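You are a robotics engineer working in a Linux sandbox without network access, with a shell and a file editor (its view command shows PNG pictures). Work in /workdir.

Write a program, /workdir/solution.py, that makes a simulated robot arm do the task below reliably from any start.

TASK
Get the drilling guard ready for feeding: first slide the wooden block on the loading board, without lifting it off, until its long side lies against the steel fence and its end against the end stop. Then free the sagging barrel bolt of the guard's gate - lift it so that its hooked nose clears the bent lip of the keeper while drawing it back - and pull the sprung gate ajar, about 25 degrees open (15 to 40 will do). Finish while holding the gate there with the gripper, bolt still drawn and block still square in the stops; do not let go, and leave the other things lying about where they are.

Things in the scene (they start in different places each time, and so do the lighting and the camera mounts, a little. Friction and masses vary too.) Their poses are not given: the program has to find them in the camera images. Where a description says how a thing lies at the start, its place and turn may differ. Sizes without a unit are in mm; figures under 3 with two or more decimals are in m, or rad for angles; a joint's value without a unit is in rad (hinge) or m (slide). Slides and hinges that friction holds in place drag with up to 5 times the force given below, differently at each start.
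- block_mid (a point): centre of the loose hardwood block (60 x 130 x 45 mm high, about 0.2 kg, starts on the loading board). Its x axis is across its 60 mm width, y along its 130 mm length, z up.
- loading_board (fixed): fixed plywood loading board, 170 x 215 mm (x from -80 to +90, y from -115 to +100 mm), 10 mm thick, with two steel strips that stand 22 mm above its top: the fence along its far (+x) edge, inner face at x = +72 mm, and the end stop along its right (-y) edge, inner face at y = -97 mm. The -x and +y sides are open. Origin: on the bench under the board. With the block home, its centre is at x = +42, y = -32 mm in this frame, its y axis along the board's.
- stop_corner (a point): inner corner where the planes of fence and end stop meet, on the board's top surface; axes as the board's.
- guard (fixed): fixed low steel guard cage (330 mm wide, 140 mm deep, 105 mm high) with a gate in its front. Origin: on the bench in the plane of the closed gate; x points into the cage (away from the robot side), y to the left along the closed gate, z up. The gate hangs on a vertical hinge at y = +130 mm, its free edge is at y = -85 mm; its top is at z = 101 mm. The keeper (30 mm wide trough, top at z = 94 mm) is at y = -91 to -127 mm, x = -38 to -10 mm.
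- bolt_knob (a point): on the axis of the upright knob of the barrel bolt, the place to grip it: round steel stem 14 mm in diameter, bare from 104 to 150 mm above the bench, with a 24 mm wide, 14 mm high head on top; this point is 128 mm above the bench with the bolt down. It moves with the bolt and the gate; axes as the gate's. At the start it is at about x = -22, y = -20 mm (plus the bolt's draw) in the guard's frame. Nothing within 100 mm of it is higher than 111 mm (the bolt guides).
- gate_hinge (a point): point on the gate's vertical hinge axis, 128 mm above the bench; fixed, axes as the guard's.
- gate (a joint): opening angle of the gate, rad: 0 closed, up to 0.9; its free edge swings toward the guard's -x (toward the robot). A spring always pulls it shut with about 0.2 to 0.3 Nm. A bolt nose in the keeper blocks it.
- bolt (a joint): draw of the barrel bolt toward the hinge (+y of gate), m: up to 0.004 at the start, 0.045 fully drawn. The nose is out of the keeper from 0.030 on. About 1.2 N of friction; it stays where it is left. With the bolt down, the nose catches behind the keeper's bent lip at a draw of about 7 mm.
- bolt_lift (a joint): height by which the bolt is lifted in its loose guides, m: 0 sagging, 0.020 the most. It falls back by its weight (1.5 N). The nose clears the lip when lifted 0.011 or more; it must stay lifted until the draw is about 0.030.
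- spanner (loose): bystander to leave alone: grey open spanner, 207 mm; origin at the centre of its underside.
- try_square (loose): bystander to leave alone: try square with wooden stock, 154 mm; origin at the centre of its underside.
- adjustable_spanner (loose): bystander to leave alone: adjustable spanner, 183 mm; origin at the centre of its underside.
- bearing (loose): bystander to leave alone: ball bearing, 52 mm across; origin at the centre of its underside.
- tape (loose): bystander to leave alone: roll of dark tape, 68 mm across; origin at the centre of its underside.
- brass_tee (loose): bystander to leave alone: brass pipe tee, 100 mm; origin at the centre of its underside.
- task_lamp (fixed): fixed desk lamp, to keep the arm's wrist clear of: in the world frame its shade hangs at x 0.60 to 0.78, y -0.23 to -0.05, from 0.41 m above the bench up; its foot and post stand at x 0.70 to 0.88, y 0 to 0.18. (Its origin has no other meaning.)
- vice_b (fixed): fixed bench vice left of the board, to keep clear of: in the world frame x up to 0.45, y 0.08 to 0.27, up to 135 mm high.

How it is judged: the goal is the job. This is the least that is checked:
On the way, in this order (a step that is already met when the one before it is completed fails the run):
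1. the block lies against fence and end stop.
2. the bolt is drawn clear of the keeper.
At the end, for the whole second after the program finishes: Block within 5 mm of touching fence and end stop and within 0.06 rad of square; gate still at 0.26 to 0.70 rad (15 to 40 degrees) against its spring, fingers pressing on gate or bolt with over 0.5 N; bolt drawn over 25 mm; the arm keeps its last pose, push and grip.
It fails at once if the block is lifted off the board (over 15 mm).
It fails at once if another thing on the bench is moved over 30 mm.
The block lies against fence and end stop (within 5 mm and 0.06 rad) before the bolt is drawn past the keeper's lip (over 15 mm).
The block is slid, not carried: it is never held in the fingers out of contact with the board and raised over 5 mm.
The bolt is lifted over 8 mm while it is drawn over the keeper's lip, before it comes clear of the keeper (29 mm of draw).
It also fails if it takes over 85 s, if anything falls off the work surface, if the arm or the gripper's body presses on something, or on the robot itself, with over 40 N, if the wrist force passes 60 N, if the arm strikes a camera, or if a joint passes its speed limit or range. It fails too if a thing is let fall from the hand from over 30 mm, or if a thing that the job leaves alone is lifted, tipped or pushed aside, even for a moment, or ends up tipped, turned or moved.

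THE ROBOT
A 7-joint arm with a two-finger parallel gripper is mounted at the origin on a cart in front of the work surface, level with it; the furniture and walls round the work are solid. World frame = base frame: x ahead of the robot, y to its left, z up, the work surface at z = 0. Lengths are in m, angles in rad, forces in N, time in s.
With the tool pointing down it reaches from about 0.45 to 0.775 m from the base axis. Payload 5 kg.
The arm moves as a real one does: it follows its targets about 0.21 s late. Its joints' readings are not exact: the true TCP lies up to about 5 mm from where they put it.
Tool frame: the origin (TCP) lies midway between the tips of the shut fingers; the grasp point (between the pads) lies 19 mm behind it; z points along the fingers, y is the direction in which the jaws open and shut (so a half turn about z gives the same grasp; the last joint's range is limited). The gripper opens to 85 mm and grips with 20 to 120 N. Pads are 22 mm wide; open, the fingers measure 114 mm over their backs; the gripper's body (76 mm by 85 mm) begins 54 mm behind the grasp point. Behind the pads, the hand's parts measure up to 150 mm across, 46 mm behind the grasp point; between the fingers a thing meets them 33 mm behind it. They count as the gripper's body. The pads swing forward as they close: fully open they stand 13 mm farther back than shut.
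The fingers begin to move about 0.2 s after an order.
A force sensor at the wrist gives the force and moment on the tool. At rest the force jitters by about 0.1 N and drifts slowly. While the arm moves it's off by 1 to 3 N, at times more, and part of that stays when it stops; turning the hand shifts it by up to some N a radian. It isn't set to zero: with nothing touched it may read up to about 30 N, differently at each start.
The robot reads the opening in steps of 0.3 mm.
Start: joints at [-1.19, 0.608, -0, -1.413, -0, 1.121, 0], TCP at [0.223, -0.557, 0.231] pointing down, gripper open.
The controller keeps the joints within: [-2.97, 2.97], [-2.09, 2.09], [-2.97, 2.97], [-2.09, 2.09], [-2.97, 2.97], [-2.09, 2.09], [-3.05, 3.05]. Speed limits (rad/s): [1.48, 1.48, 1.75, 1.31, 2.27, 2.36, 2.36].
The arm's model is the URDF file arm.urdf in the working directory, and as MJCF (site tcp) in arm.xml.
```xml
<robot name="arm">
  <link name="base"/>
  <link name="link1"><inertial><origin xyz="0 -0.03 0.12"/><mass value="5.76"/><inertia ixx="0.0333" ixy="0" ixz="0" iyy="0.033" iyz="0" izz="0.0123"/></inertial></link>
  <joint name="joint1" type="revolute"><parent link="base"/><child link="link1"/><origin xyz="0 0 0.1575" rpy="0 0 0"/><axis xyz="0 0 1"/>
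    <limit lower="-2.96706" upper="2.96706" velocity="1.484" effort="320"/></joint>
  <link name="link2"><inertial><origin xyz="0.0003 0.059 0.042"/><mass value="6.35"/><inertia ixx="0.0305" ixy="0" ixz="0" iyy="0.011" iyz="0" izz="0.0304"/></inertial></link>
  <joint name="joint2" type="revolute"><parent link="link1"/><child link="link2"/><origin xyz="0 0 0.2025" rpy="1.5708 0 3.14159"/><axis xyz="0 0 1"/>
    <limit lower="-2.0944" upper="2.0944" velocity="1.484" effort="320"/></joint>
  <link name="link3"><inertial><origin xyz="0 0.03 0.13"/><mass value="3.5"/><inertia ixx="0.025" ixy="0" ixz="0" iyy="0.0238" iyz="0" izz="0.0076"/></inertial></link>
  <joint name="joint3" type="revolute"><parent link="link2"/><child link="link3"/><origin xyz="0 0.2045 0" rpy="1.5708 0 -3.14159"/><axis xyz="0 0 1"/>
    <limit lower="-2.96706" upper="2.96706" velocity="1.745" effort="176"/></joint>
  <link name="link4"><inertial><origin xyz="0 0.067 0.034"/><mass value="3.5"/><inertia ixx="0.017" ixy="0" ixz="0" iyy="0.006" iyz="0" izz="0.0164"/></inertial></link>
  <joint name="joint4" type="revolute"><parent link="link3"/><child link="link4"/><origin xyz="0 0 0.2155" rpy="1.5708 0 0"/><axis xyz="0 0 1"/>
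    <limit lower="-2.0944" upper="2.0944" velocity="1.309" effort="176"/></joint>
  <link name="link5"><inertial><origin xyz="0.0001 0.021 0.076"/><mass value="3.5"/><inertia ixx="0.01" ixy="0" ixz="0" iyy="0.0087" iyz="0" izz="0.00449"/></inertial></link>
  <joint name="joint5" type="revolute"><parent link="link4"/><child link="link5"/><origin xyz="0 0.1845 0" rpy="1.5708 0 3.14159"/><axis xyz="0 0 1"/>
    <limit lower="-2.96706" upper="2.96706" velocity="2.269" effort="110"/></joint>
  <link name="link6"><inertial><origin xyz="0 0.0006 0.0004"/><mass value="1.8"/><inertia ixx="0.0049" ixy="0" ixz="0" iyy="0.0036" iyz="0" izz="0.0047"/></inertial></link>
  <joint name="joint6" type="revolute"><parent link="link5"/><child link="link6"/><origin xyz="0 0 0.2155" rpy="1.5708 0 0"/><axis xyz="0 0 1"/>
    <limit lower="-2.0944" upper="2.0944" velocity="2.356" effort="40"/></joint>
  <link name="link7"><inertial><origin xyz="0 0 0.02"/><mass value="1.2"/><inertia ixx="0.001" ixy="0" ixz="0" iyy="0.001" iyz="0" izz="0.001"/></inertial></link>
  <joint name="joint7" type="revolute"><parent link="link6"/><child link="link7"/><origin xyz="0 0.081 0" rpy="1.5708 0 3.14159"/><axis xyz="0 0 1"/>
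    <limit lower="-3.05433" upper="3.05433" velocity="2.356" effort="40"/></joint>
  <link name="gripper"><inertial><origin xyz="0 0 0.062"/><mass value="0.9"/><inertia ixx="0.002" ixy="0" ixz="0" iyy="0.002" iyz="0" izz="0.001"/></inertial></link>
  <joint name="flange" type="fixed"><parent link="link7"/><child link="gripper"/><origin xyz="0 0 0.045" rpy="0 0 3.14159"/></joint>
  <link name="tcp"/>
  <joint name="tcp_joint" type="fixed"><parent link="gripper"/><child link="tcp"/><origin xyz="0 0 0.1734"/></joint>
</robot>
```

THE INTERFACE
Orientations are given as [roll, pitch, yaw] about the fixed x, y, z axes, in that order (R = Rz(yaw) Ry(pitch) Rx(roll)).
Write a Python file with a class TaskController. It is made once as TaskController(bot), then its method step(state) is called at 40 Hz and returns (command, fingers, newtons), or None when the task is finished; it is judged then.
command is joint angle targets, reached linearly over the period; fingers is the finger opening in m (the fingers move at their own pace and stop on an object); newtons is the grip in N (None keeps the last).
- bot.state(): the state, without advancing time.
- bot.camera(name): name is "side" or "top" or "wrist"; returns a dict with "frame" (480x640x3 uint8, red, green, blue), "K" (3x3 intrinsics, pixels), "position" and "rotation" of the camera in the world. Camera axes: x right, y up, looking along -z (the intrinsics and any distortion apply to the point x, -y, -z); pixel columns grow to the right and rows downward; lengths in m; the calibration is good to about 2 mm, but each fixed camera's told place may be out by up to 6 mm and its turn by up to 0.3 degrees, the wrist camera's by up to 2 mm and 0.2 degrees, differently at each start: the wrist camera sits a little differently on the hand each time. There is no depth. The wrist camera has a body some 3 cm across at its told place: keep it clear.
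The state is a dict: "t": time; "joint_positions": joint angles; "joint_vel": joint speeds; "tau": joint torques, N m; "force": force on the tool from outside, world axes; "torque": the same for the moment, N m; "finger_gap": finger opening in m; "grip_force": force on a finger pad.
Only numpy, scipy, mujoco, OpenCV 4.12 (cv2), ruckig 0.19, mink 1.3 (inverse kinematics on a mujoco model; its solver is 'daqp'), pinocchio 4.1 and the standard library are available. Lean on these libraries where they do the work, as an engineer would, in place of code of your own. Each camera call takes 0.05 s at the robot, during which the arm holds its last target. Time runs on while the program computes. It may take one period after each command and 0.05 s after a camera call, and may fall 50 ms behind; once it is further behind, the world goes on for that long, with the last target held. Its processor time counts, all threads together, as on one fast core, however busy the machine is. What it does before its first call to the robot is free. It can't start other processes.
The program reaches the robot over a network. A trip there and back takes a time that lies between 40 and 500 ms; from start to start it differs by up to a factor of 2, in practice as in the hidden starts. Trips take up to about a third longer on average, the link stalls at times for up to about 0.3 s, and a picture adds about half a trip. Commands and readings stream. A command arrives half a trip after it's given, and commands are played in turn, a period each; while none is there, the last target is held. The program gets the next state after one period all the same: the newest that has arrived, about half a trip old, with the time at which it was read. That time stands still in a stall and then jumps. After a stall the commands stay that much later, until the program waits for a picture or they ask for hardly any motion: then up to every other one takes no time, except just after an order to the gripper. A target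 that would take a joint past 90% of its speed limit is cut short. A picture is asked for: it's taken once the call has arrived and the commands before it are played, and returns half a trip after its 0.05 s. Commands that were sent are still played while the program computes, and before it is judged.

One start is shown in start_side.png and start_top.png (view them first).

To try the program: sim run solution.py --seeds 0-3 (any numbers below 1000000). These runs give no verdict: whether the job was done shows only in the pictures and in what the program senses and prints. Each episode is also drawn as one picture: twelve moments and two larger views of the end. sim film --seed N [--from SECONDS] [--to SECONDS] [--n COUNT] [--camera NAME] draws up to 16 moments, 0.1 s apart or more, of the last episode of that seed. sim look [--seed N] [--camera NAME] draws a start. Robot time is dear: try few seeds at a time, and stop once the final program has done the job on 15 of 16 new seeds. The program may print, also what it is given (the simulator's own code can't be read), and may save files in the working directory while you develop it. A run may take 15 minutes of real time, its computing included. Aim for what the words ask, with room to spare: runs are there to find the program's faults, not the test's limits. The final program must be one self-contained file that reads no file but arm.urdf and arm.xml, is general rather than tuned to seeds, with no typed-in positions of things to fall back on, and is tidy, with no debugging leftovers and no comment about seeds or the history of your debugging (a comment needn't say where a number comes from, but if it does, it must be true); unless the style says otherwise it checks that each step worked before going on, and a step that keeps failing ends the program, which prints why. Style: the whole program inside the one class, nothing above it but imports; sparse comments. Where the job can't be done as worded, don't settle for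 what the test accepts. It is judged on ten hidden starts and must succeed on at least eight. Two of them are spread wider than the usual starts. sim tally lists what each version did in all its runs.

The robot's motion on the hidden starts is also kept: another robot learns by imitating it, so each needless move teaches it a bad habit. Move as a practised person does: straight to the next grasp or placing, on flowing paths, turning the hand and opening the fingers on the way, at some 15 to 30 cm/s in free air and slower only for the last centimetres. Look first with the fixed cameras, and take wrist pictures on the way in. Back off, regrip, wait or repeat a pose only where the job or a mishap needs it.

```bash
cd /workdir; ls -la; cat arm.xml; sim --help; nproc
```

View /workdir/start_side.png

View /workdir/start_top.png

```text
total 880
drwxr-xr-x  3 agent agent   4096 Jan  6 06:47 .
drwxr-xr-x 23 root  root    4096 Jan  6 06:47 ..
-rw-r--r--  1 agent agent   3293 Jan  1  1970 arm.urdf
-rw-r--r--  1 agent agent   2247 Jan  1  1970 arm.xml
drwxr-xr-x  2 agent agent   4096 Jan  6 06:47 pics
-rw-r--r--  1 agent agent 464898 Jan  1  1970 start_side.png
-rw-r--r--  1 agent agent 409966 Jan  1  1970 start_top.png
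<mujoco model="arm">
  <compiler angle="radian" eulerseq="XYZ"/>
  <worldbody>
    <body name="link1" pos="0 0 0.1575" euler="0 0 0">
      <joint name="joint1" axis="0 0 1" range="-2.96706 2.96706" armature="6.59"/>
      <inertial pos="0 -0.03 0.12" mass="5.76" fullinertia="0.0333 0.033 0.0123 0 0 0"/>
      <body name="link2" pos="0 0 0.2025" euler="1.5708 0 3.14159">
        <joint name="joint2" axis="0 0 1" range="-2.0944 2.0944" armature="6.58"/>
        <inertial pos="0.0003 0.059 0.042" mass="6.35" fullinertia="0.0305 0.011 0.0304 0 0 0"/>
        <body name="link3" pos="0 0.2045 0" euler="1.5708 0 -3.14159">
          <joint name="joint3" axis="0 0 1" range="-2.96706 2.96706" armature="3.12"/>
          <inertial pos="0 0.03 0.13" mass="3.5" fullinertia="0.025 0.0238 0.0076 0 0 0"/>
          <body name="link4" pos="0 0 0.2155" euler="1.5708 0 0">
            <joint name="joint4" axis="0 0 1" range="-2.0944 2.0944" armature="3.12"/>
            <inertial pos="0 0.067 0.034" mass="3.5" fullinertia="0.017 0.006 0.0164 0 0 0"/>
            <body name="link5" pos="0 0.1845 0" euler="1.5708 0 3.14159">
              <joint name="joint5" axis="0 0 1" range="-2.96706 2.96706" armature="1.76"/>
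              <inertial pos="0.0001 0.021 0.076" mass="3.5" fullinertia="0.01 0.0087 0.00449 0 0 0"/>
              <body name="link6" pos="0 0 0.2155" euler="1.5708 0 0">
                <joint name="joint6" axis="0 0 1" range="-2.0944 2.0944" armature="0.512"/>
                <inertial pos="0 0.0006 0.0004" mass="1.8" fullinertia="0.0049 0.0036 0.0047 0 0 0"/>
                <body name="link7" pos="0 0.081 0" euler="1.5708 0 3.14159">
                  <joint name="joint7" axis="0 0 1" range="-3.05433 3.05433" armature="0.504"/>
                  <inertial pos="0 0 0.02" mass="1.2" fullinertia="0.001 0.001 0.001 0 0 0"/>
                  <body name="gripper" pos="0 0 0.045" euler="0 0 3.14159">
                    <inertial pos="0 0 0.062" mass="0.9" diaginertia="0.002 0.002 0.001"/>
                    <site name="tcp" pos="0 0 0.1734"/>
                  </body>
                </body>
              </body>
            </body>
          </body>
        </body>
      </body>
    </body>
  </worldbody>
</mujoco>usage: sim [-h] {run,look,film,tally} ...

positional arguments:
  {run,look,film,tally}

options:
  -h, --help            show this help message and exit
4
```

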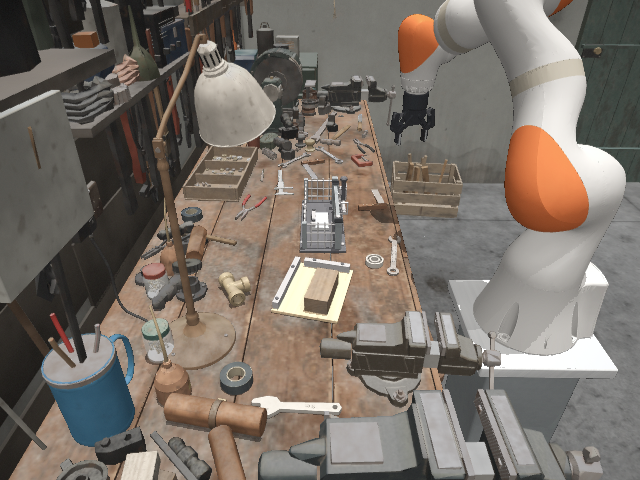

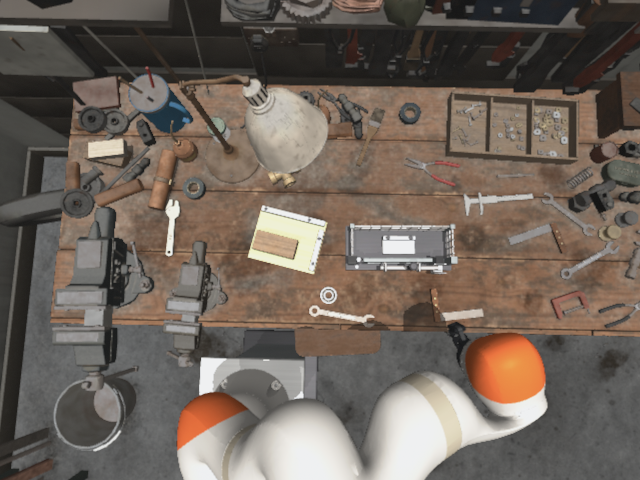

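```bash
cd /workdir; for c in run look film tally; do sim $c --help; done; ls pics; sim tally; for s in 0 1 2 3; do sim look --seed $s; done; sim look --seed 0 --camera wrist; python3 -c "import matplotlib; print('mpl')"
```

```text
usage: sim run [-h] [--seeds SEEDS] [--film] program

positional arguments:
  program

options:
  -h, --help     show this help message and exit
  --seeds SEEDS
  --film
usage: sim look [-h] [--seed SEED] [--camera CAMERA]

options:
  -h, --help       show this help message and exit
  --seed SEED
  --camera CAMERA
usage: sim film [-h] [--seed SEED] [--from START] [--to STOP] [--n N]
                [--camera CAMERA]

options:
  -h, --help       show this help message and exit
  --seed SEED
  --from START
  --to STOP
  --n N
  --camera CAMERA
usage: sim tally [-h] [program]

positional arguments:
  program

options:
  -h, --help  show this help message and exit
no runs yet
picture: /workdir/pics/look_1.png
picture: /workdir/pics/look_2.png
picture: /workdir/pics/look_3.png
picture: /workdir/pics/look_4.png
picture: /workdir/pics/look_5.png
Traceback (most recent call last):
  File "<string>", line 1, in <module>
    import matplotlib; print('mpl')
    ^^^^^^^^^^^^^^^^^
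ModuleNotFoundError: No module named 'matplotlib'
```

View /workdir/pics/look_1.png

View /workdir/pics/look_2.png

View /workdir/pics/look_5.png

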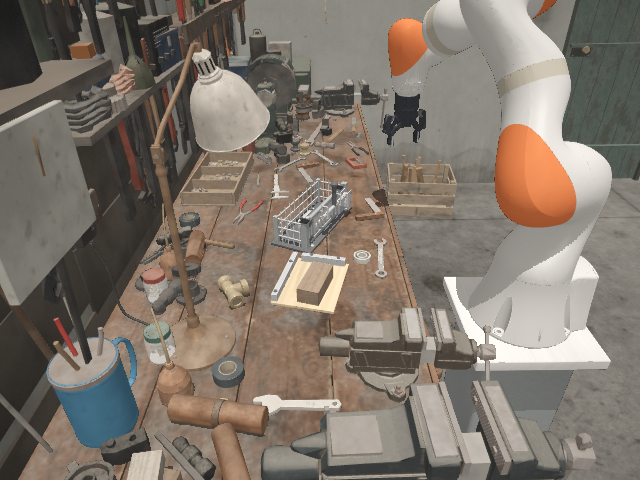

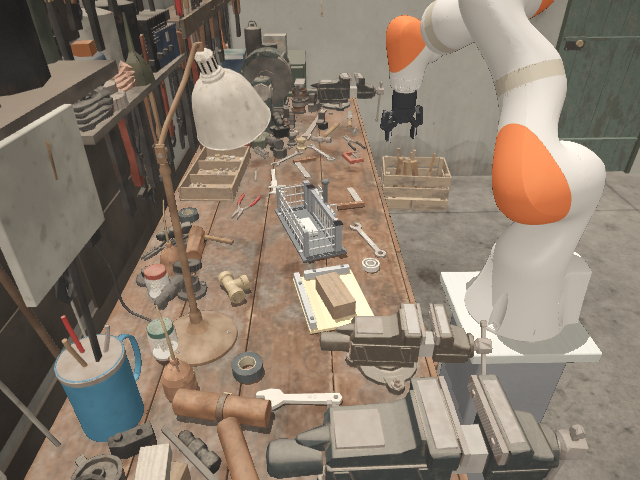

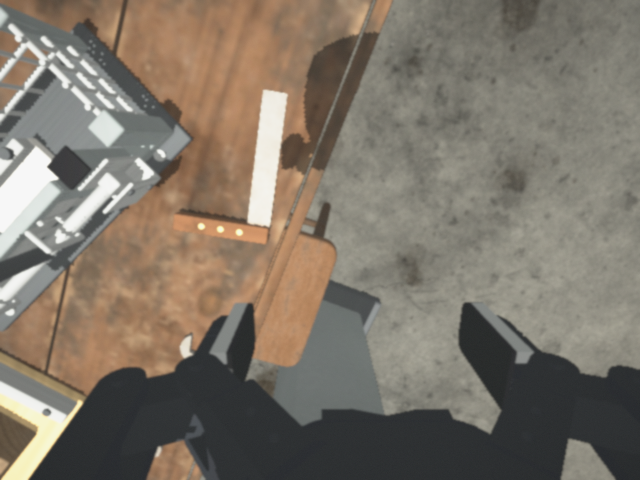

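```bash
cd /workdir; mkdir -p data dev; cat > dev/probe.py <<'E'
import numpy as np, pickle, time, os
class TaskController:
    def __init__(s,bot):
        s.bot=bot; d={}
        d['s0']=bot.state(); print(d['s0'])
        for n in ('top','side','wrist'):
            d[n]=bot.camera(n); print(n,bot.state()['t'],{k:v for k,v in d[n].items() if k!='frame'})
        pickle.dump(d,open('data/p_%d.pkl'%(time.time()*1000),'wb'))
    def step(s,st):
        print(st['t']); return None
E
sim run dev/probe.py --seeds 0-1; ls data; for s in 2 3 4 5 6 7 8 9 10 11 12 13; do sim look --seed $s --camera top; done
```

```text
seed 0: ran (2.16 s)
  peaks (forces smoothed over 0.04 s; joint_speed as a share of its limit): {'wrist_N': 0.03, 'joint_speed': 0.0}
  printed:
    {'t': 0.0, 'joint_positions': array([-1.19000300e+00,  6.07798464e-01,  5.78903381e-06, -1.41319864e+00,
            4.94963367e-09,  1.12059224e+00,  5.70164278e-06]), 'joint_vel': array([-0.00348727, -0.00116603, -0.00262172,  0.00045447,  0.00134827,
            0.00545494,  0.00064286]), 'tau': array([-9.83403067e-03, -5.83180154e+01, -4.48113202e-01,  2.38626363e+01,
           -6.49931899e-01,  6.29333472e-03,  8.96562062e-03]), 'force': array([ 3.06529058,  5.80216555, -9.712929  ]), 'torque': array([ 0.18603522, -0.0138988 ,  0.04880748]), 'grip_force': 0.0, 'finger_gap': 0.085312}
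    top 0.1917 {'K': array([[434.36388505,   0.        , 325.867749  ],
           [  0.        , 434.36388505, 238.13013745],
           [  0.        ,   0.        ,   1.        ]]), 'position': array([ 0.35803043, -0.21203531,  1.35948998]), 'rotation': array([ 0.1284451 , -0.00196123, -1.56815122])}
    side 0.5 {'K': array([[456.74997798,   0.        , 315.49511497],
           [  0.        , 456.74997798, 242.46925004],
           [  0.        ,   0.        ,   1.        ]]), 'position': array([0.49981001, 0.87577975, 0.77463832]), 'rotation': array([0.99948819, 0.01104843, 3.14104595])}
    wrist 0.7833 {'K': array([[345.8068521 ,   0.        , 318.7807636 ],
           [  0.        , 345.8068521 , 241.56599626],
           [  0.        ,   0.        ,   1.        ]]), 'position': array([ 0.26397578, -0.61748919,  0.37313508]), 'rotation': array([-2.87617480e-01, -9.33030041e-05, -2.76065120e+00])}
    0.7833
seed 1: ran (1.97 s)
  peaks (forces smoothed over 0.04 s; joint_speed as a share of its limit): {'wrist_N': 0.03, 'joint_speed': 0.0}
  printed:
    {'t': 0.0, 'joint_positions': array([-1.18999936e+00,  6.07801800e-01,  7.12889749e-07, -1.41320226e+00,
            1.03317262e-06,  1.12060187e+00, -1.49285716e-06]), 'joint_vel': array([-2.99461995e-03,  8.51357238e-05,  3.80591458e-03,  3.36898545e-03,
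            1.77116494e-03,  2.89767803e-03,  1.60806375e-03]), 'tau': array([-8.52315235e-03, -5.83082612e+01, -4.43424013e-01,  2.38742475e+01,
           -6.41243000e-01,  1.00396231e-02,  8.81289640e-03]), 'force': array([ 0.83936083, -5.59505978, -2.50632841]), 'torque': array([ 0.0158298 , -0.00716094,  0.00717415]), 'grip_force': 0.0, 'finger_gap': 0.085312}
    top 0.1667 {'K': array([[434.36388505,   0.        , 325.867749  ],
           [  0.        , 434.36388505, 238.13013745],
           [  0.        ,   0.        ,   1.        ]]), 'position': array([ 0.35780666, -0.22272591,  1.35500622]), 'rotation': array([ 0.10394315, -0.00461468, -1.59001686])}
    side 0.375 {'K': array([[456.74997798,   0.        , 315.49511497],
           [  0.        , 456.74997798, 242.46925004],
           [  0.        ,   0.        ,   1.        ]]), 'position': array([0.51739232, 0.88077135, 0.79784089]), 'rotation': array([0.98377503, 0.00681153, 3.1252573 ])}
    wrist 0.6083 {'K': array([[345.8068521 ,   0.        , 318.7807636 ],
           [  0.        , 345.8068521 , 241.56599626],
           [  0.        ,   0.        ,   1.        ]]), 'position': array([ 0.26397735, -0.61748869,  0.37313578]), 'rotation': array([-2.87617679e-01, -9.32911948e-05, -2.76065110e+00])}
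    0.6083
2 run
p_1799218089563.pkl
p_1799218089804.pkl
picture: /workdir/pics/look_6.png
picture: /workdir/pics/look_7.png
picture: /workdir/pics/look_8.png
picture: /workdir/pics/look_9.png
picture: /workdir/pics/look_10.png
picture: /workdir/pics/look_11.png
picture: /workdir/pics/look_12.png
picture: /workdir/pics/look_13.png
picture: /workdir/pics/look_14.png
picture: /workdir/pics/look_15.png
picture: /workdir/pics/look_16.png
picture: /workdir/pics/look_17.png
```

```bash
cd /workdir; python3 -c "
import cv2,numpy as np
ims=[cv2.imread(f'pics/look_{i}.png') for i in range(6,18)]
print(ims[0].shape)
c=[cv2.resize(i[160:340,210:490],None,fx=2,fy=2,interpolation=cv2.INTER_CUBIC) for i in ims]
cv2.imwrite('m.png',np.vstack([np.hstack(c[k:k+3]) for k in range(0,12,3)]))"
```

View /workdir/m.png

```text
(480, 640, 3)
```

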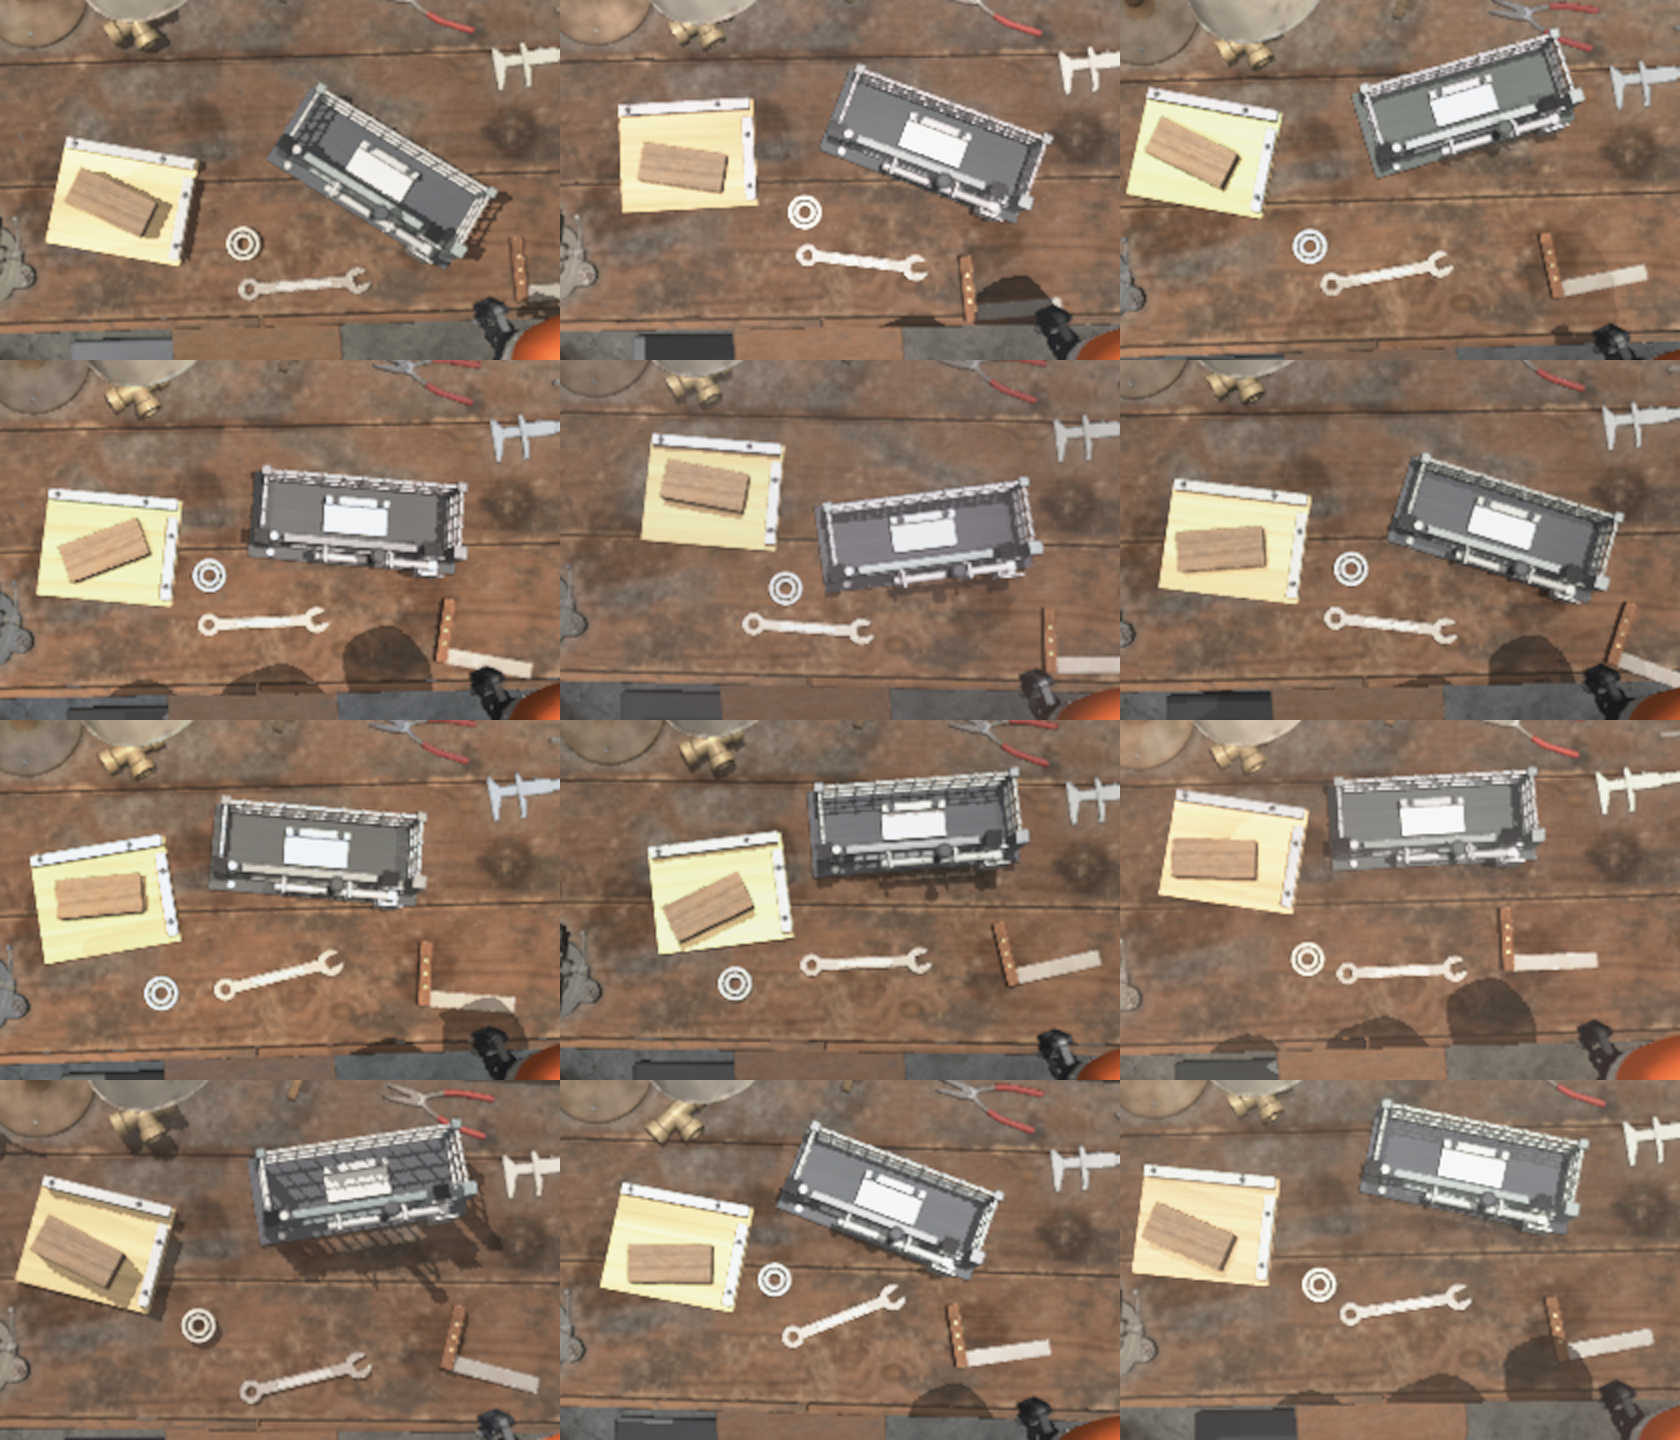

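```bash
cd /workdir; cat > dev/u.py <<'E'
import numpy as np, cv2, pickle, glob, mujoco
from scipy.spatial.transform import Rotation as Rot
def proj(c,P):
    R=Rot.from_euler('xyz',c['rotation']).as_matrix()
    p=(np.asarray(P)-c['position'])@R*[1,-1,-1]
    return (p@c['K'].T)[...,:2]/p[...,2:]
def back(c,uv,z):
    R=Rot.from_euler('xyz',c['rotation']).as_matrix()
    d=R@(np.linalg.inv(c['K'])@[uv[0],uv[1],1]*[1,-1,-1])
    return c['position']+d*(z-c['position'][2])/d[2]
def rect(c,pose,z,xr,yr,res):
    xs=np.arange(xr[1],xr[0],-res); ys=np.arange(yr[1],yr[0],-res)
    X,Y=np.meshgrid(xs,ys,indexing='ij'); cs,sn=np.cos(pose[2]),np.sin(pose[2])
    P=np.stack([pose[0]+cs*X-sn*Y,pose[1]+sn*X+cs*Y,0*X+z],-1)
    uv=proj(c,P).astype('f4')
    return cv2.remap(c['frame'],uv[...,0],uv[...,1],cv2.INTER_CUBIC)
E
cat > dev/a.py <<'E'
from u import *
m=mujoco.MjModel.from_xml_path('arm.xml');d=mujoco.MjData(m)
out=[]
for f in sorted(glob.glob('data/p_*')):
    D=pickle.load(open(f,'rb'))
    d.qpos[:]=D['s0']['joint_positions'];mujoco.mj_forward(m,d)
    R=d.site_xmat[0].reshape(3,3);print(d.site_xpos[0],Rot.from_matrix(R).as_euler('xyz'))
    w=D['wrist'];print(R.T@(w['position']-d.site_xpos[0]),R.T@Rot.from_euler('xyz',w['rotation']).as_matrix())
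    out.append(rect(D['top'],(0,0,0),0.01,(.3,.8),(-.75,.15),.001))
cv2.imwrite('m.png',np.vstack(out)[...,::-1])
E
python3 dev/a.py
```

View /workdir/m.png

```text
[ 0.22299062 -0.55700679  0.2313174 ] [-3.14158944e+00  1.59342453e-05 -1.18999532e+00]
[ 0.07138046 -0.01557223 -0.14181946] [[ 1.40536691e-04  9.58926900e-01  2.83653276e-01]
 [ 9.99999985e-01 -1.07388480e-04 -1.32411609e-04]
 [-9.65119593e-05  2.83653290e-01 -9.58926901e-01]]
[ 0.22299287 -0.5570113   0.23132071] [-3.14158746e+00 -6.52331319e-07 -1.19000154e+00]
[ 0.07137757 -0.0155709  -0.14181424] [[ 1.46663829e-04  9.58922250e-01  2.83668990e-01]
 [ 9.99999984e-01 -1.12699410e-04 -1.36052428e-04]
 [-9.84943724e-05  2.83669006e-01 -9.58922252e-01]]
```

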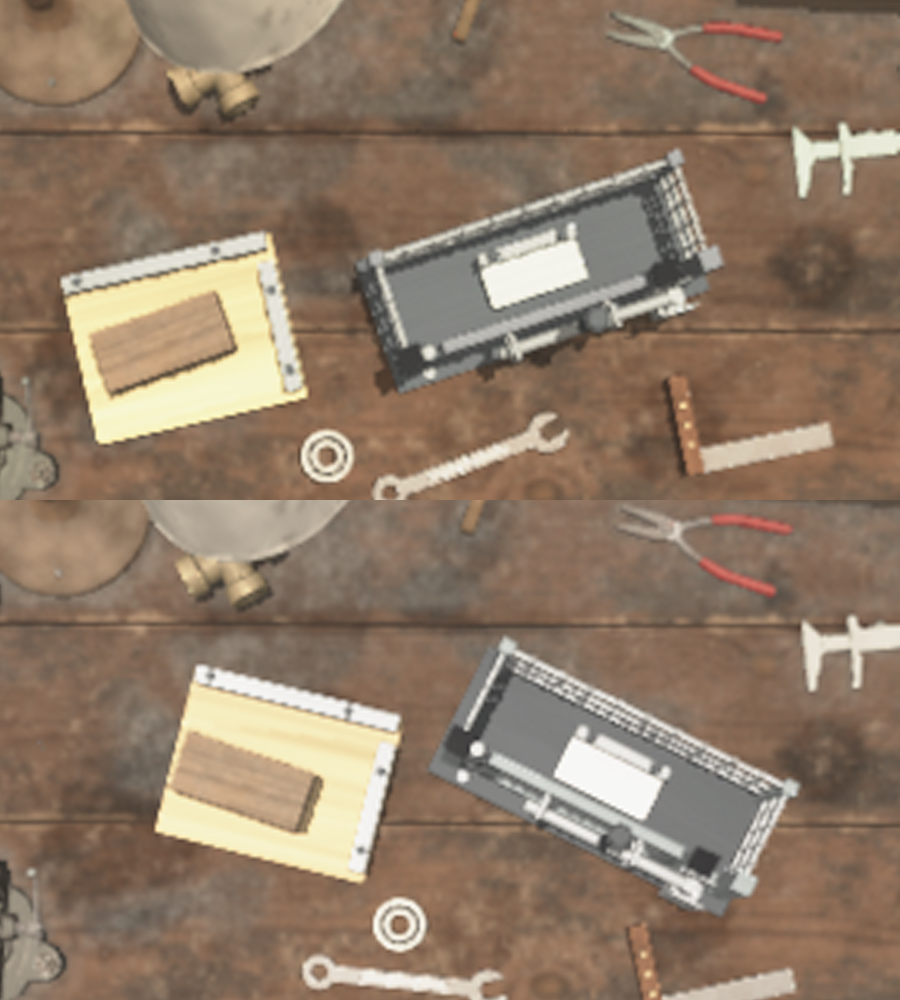

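```bash
cd /workdir; mkdir -p looks; for s in $(seq 0 79); do f=$(sim look --seed $s --camera top | awk '{print $2}'); mv $f looks/t$s.png; done
cat > dev/reg.py <<'E'
from u import *
D=pickle.load(open(sorted(glob.glob('data/p_*'))[0],'rb'));c0=D['top']
sift=cv2.SIFT_create(contrastThreshold=0.015)
g=lambda f:cv2.cvtColor(f,cv2.COLOR_RGB2GRAY)
mask=np.zeros((480,640),'u1');mask[100:320,60:640]=255
k0,d0=sift.detectAndCompute(g(c0['frame']),mask)
cams=[]
for s in range(80):
    f=cv2.imread(f'looks/t{s}.png')[...,::-1].copy()
    k,d=sift.detectAndCompute(g(f),None)
    ms=[a for a,b in cv2.BFMatcher().knnMatch(d0,d,2) if a.distance<.75*b.distance]
    P=np.array([back(c0,k0[m.queryIdx].pt,0.005) for m in ms]);uv=np.array([k[m.trainIdx].pt for m in ms])
    H,inl=cv2.findHomography(P[:,:2],uv,cv2.RANSAC,1.5);inl=inl.ravel()>0
    from scipy.optimize import least_squares
    def mk(x):return dict(K=c0['K'],position=c0['position']+x[:3],rotation=c0['rotation']+x[3:],frame=f)
    r=least_squares(lambda x:np.r_[(proj(mk(x),P[inl])-uv[inl]).ravel(),x[:3]*50],np.zeros(6))
    cams.append(mk(r.x))
pickle.dump(cams,open('data/tops.pkl','wb'))
ims=[rect(c,(0,0,0),0.01,(.3,.8),(-.75,.15),.002) for c in cams]
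cv2.imwrite('m.png',np.vstack([np.hstack(ims[k:k+4]) for k in range(14,42,4)])[...,::-1])
E
python3 dev/reg.py
```

View /workdir/m.png

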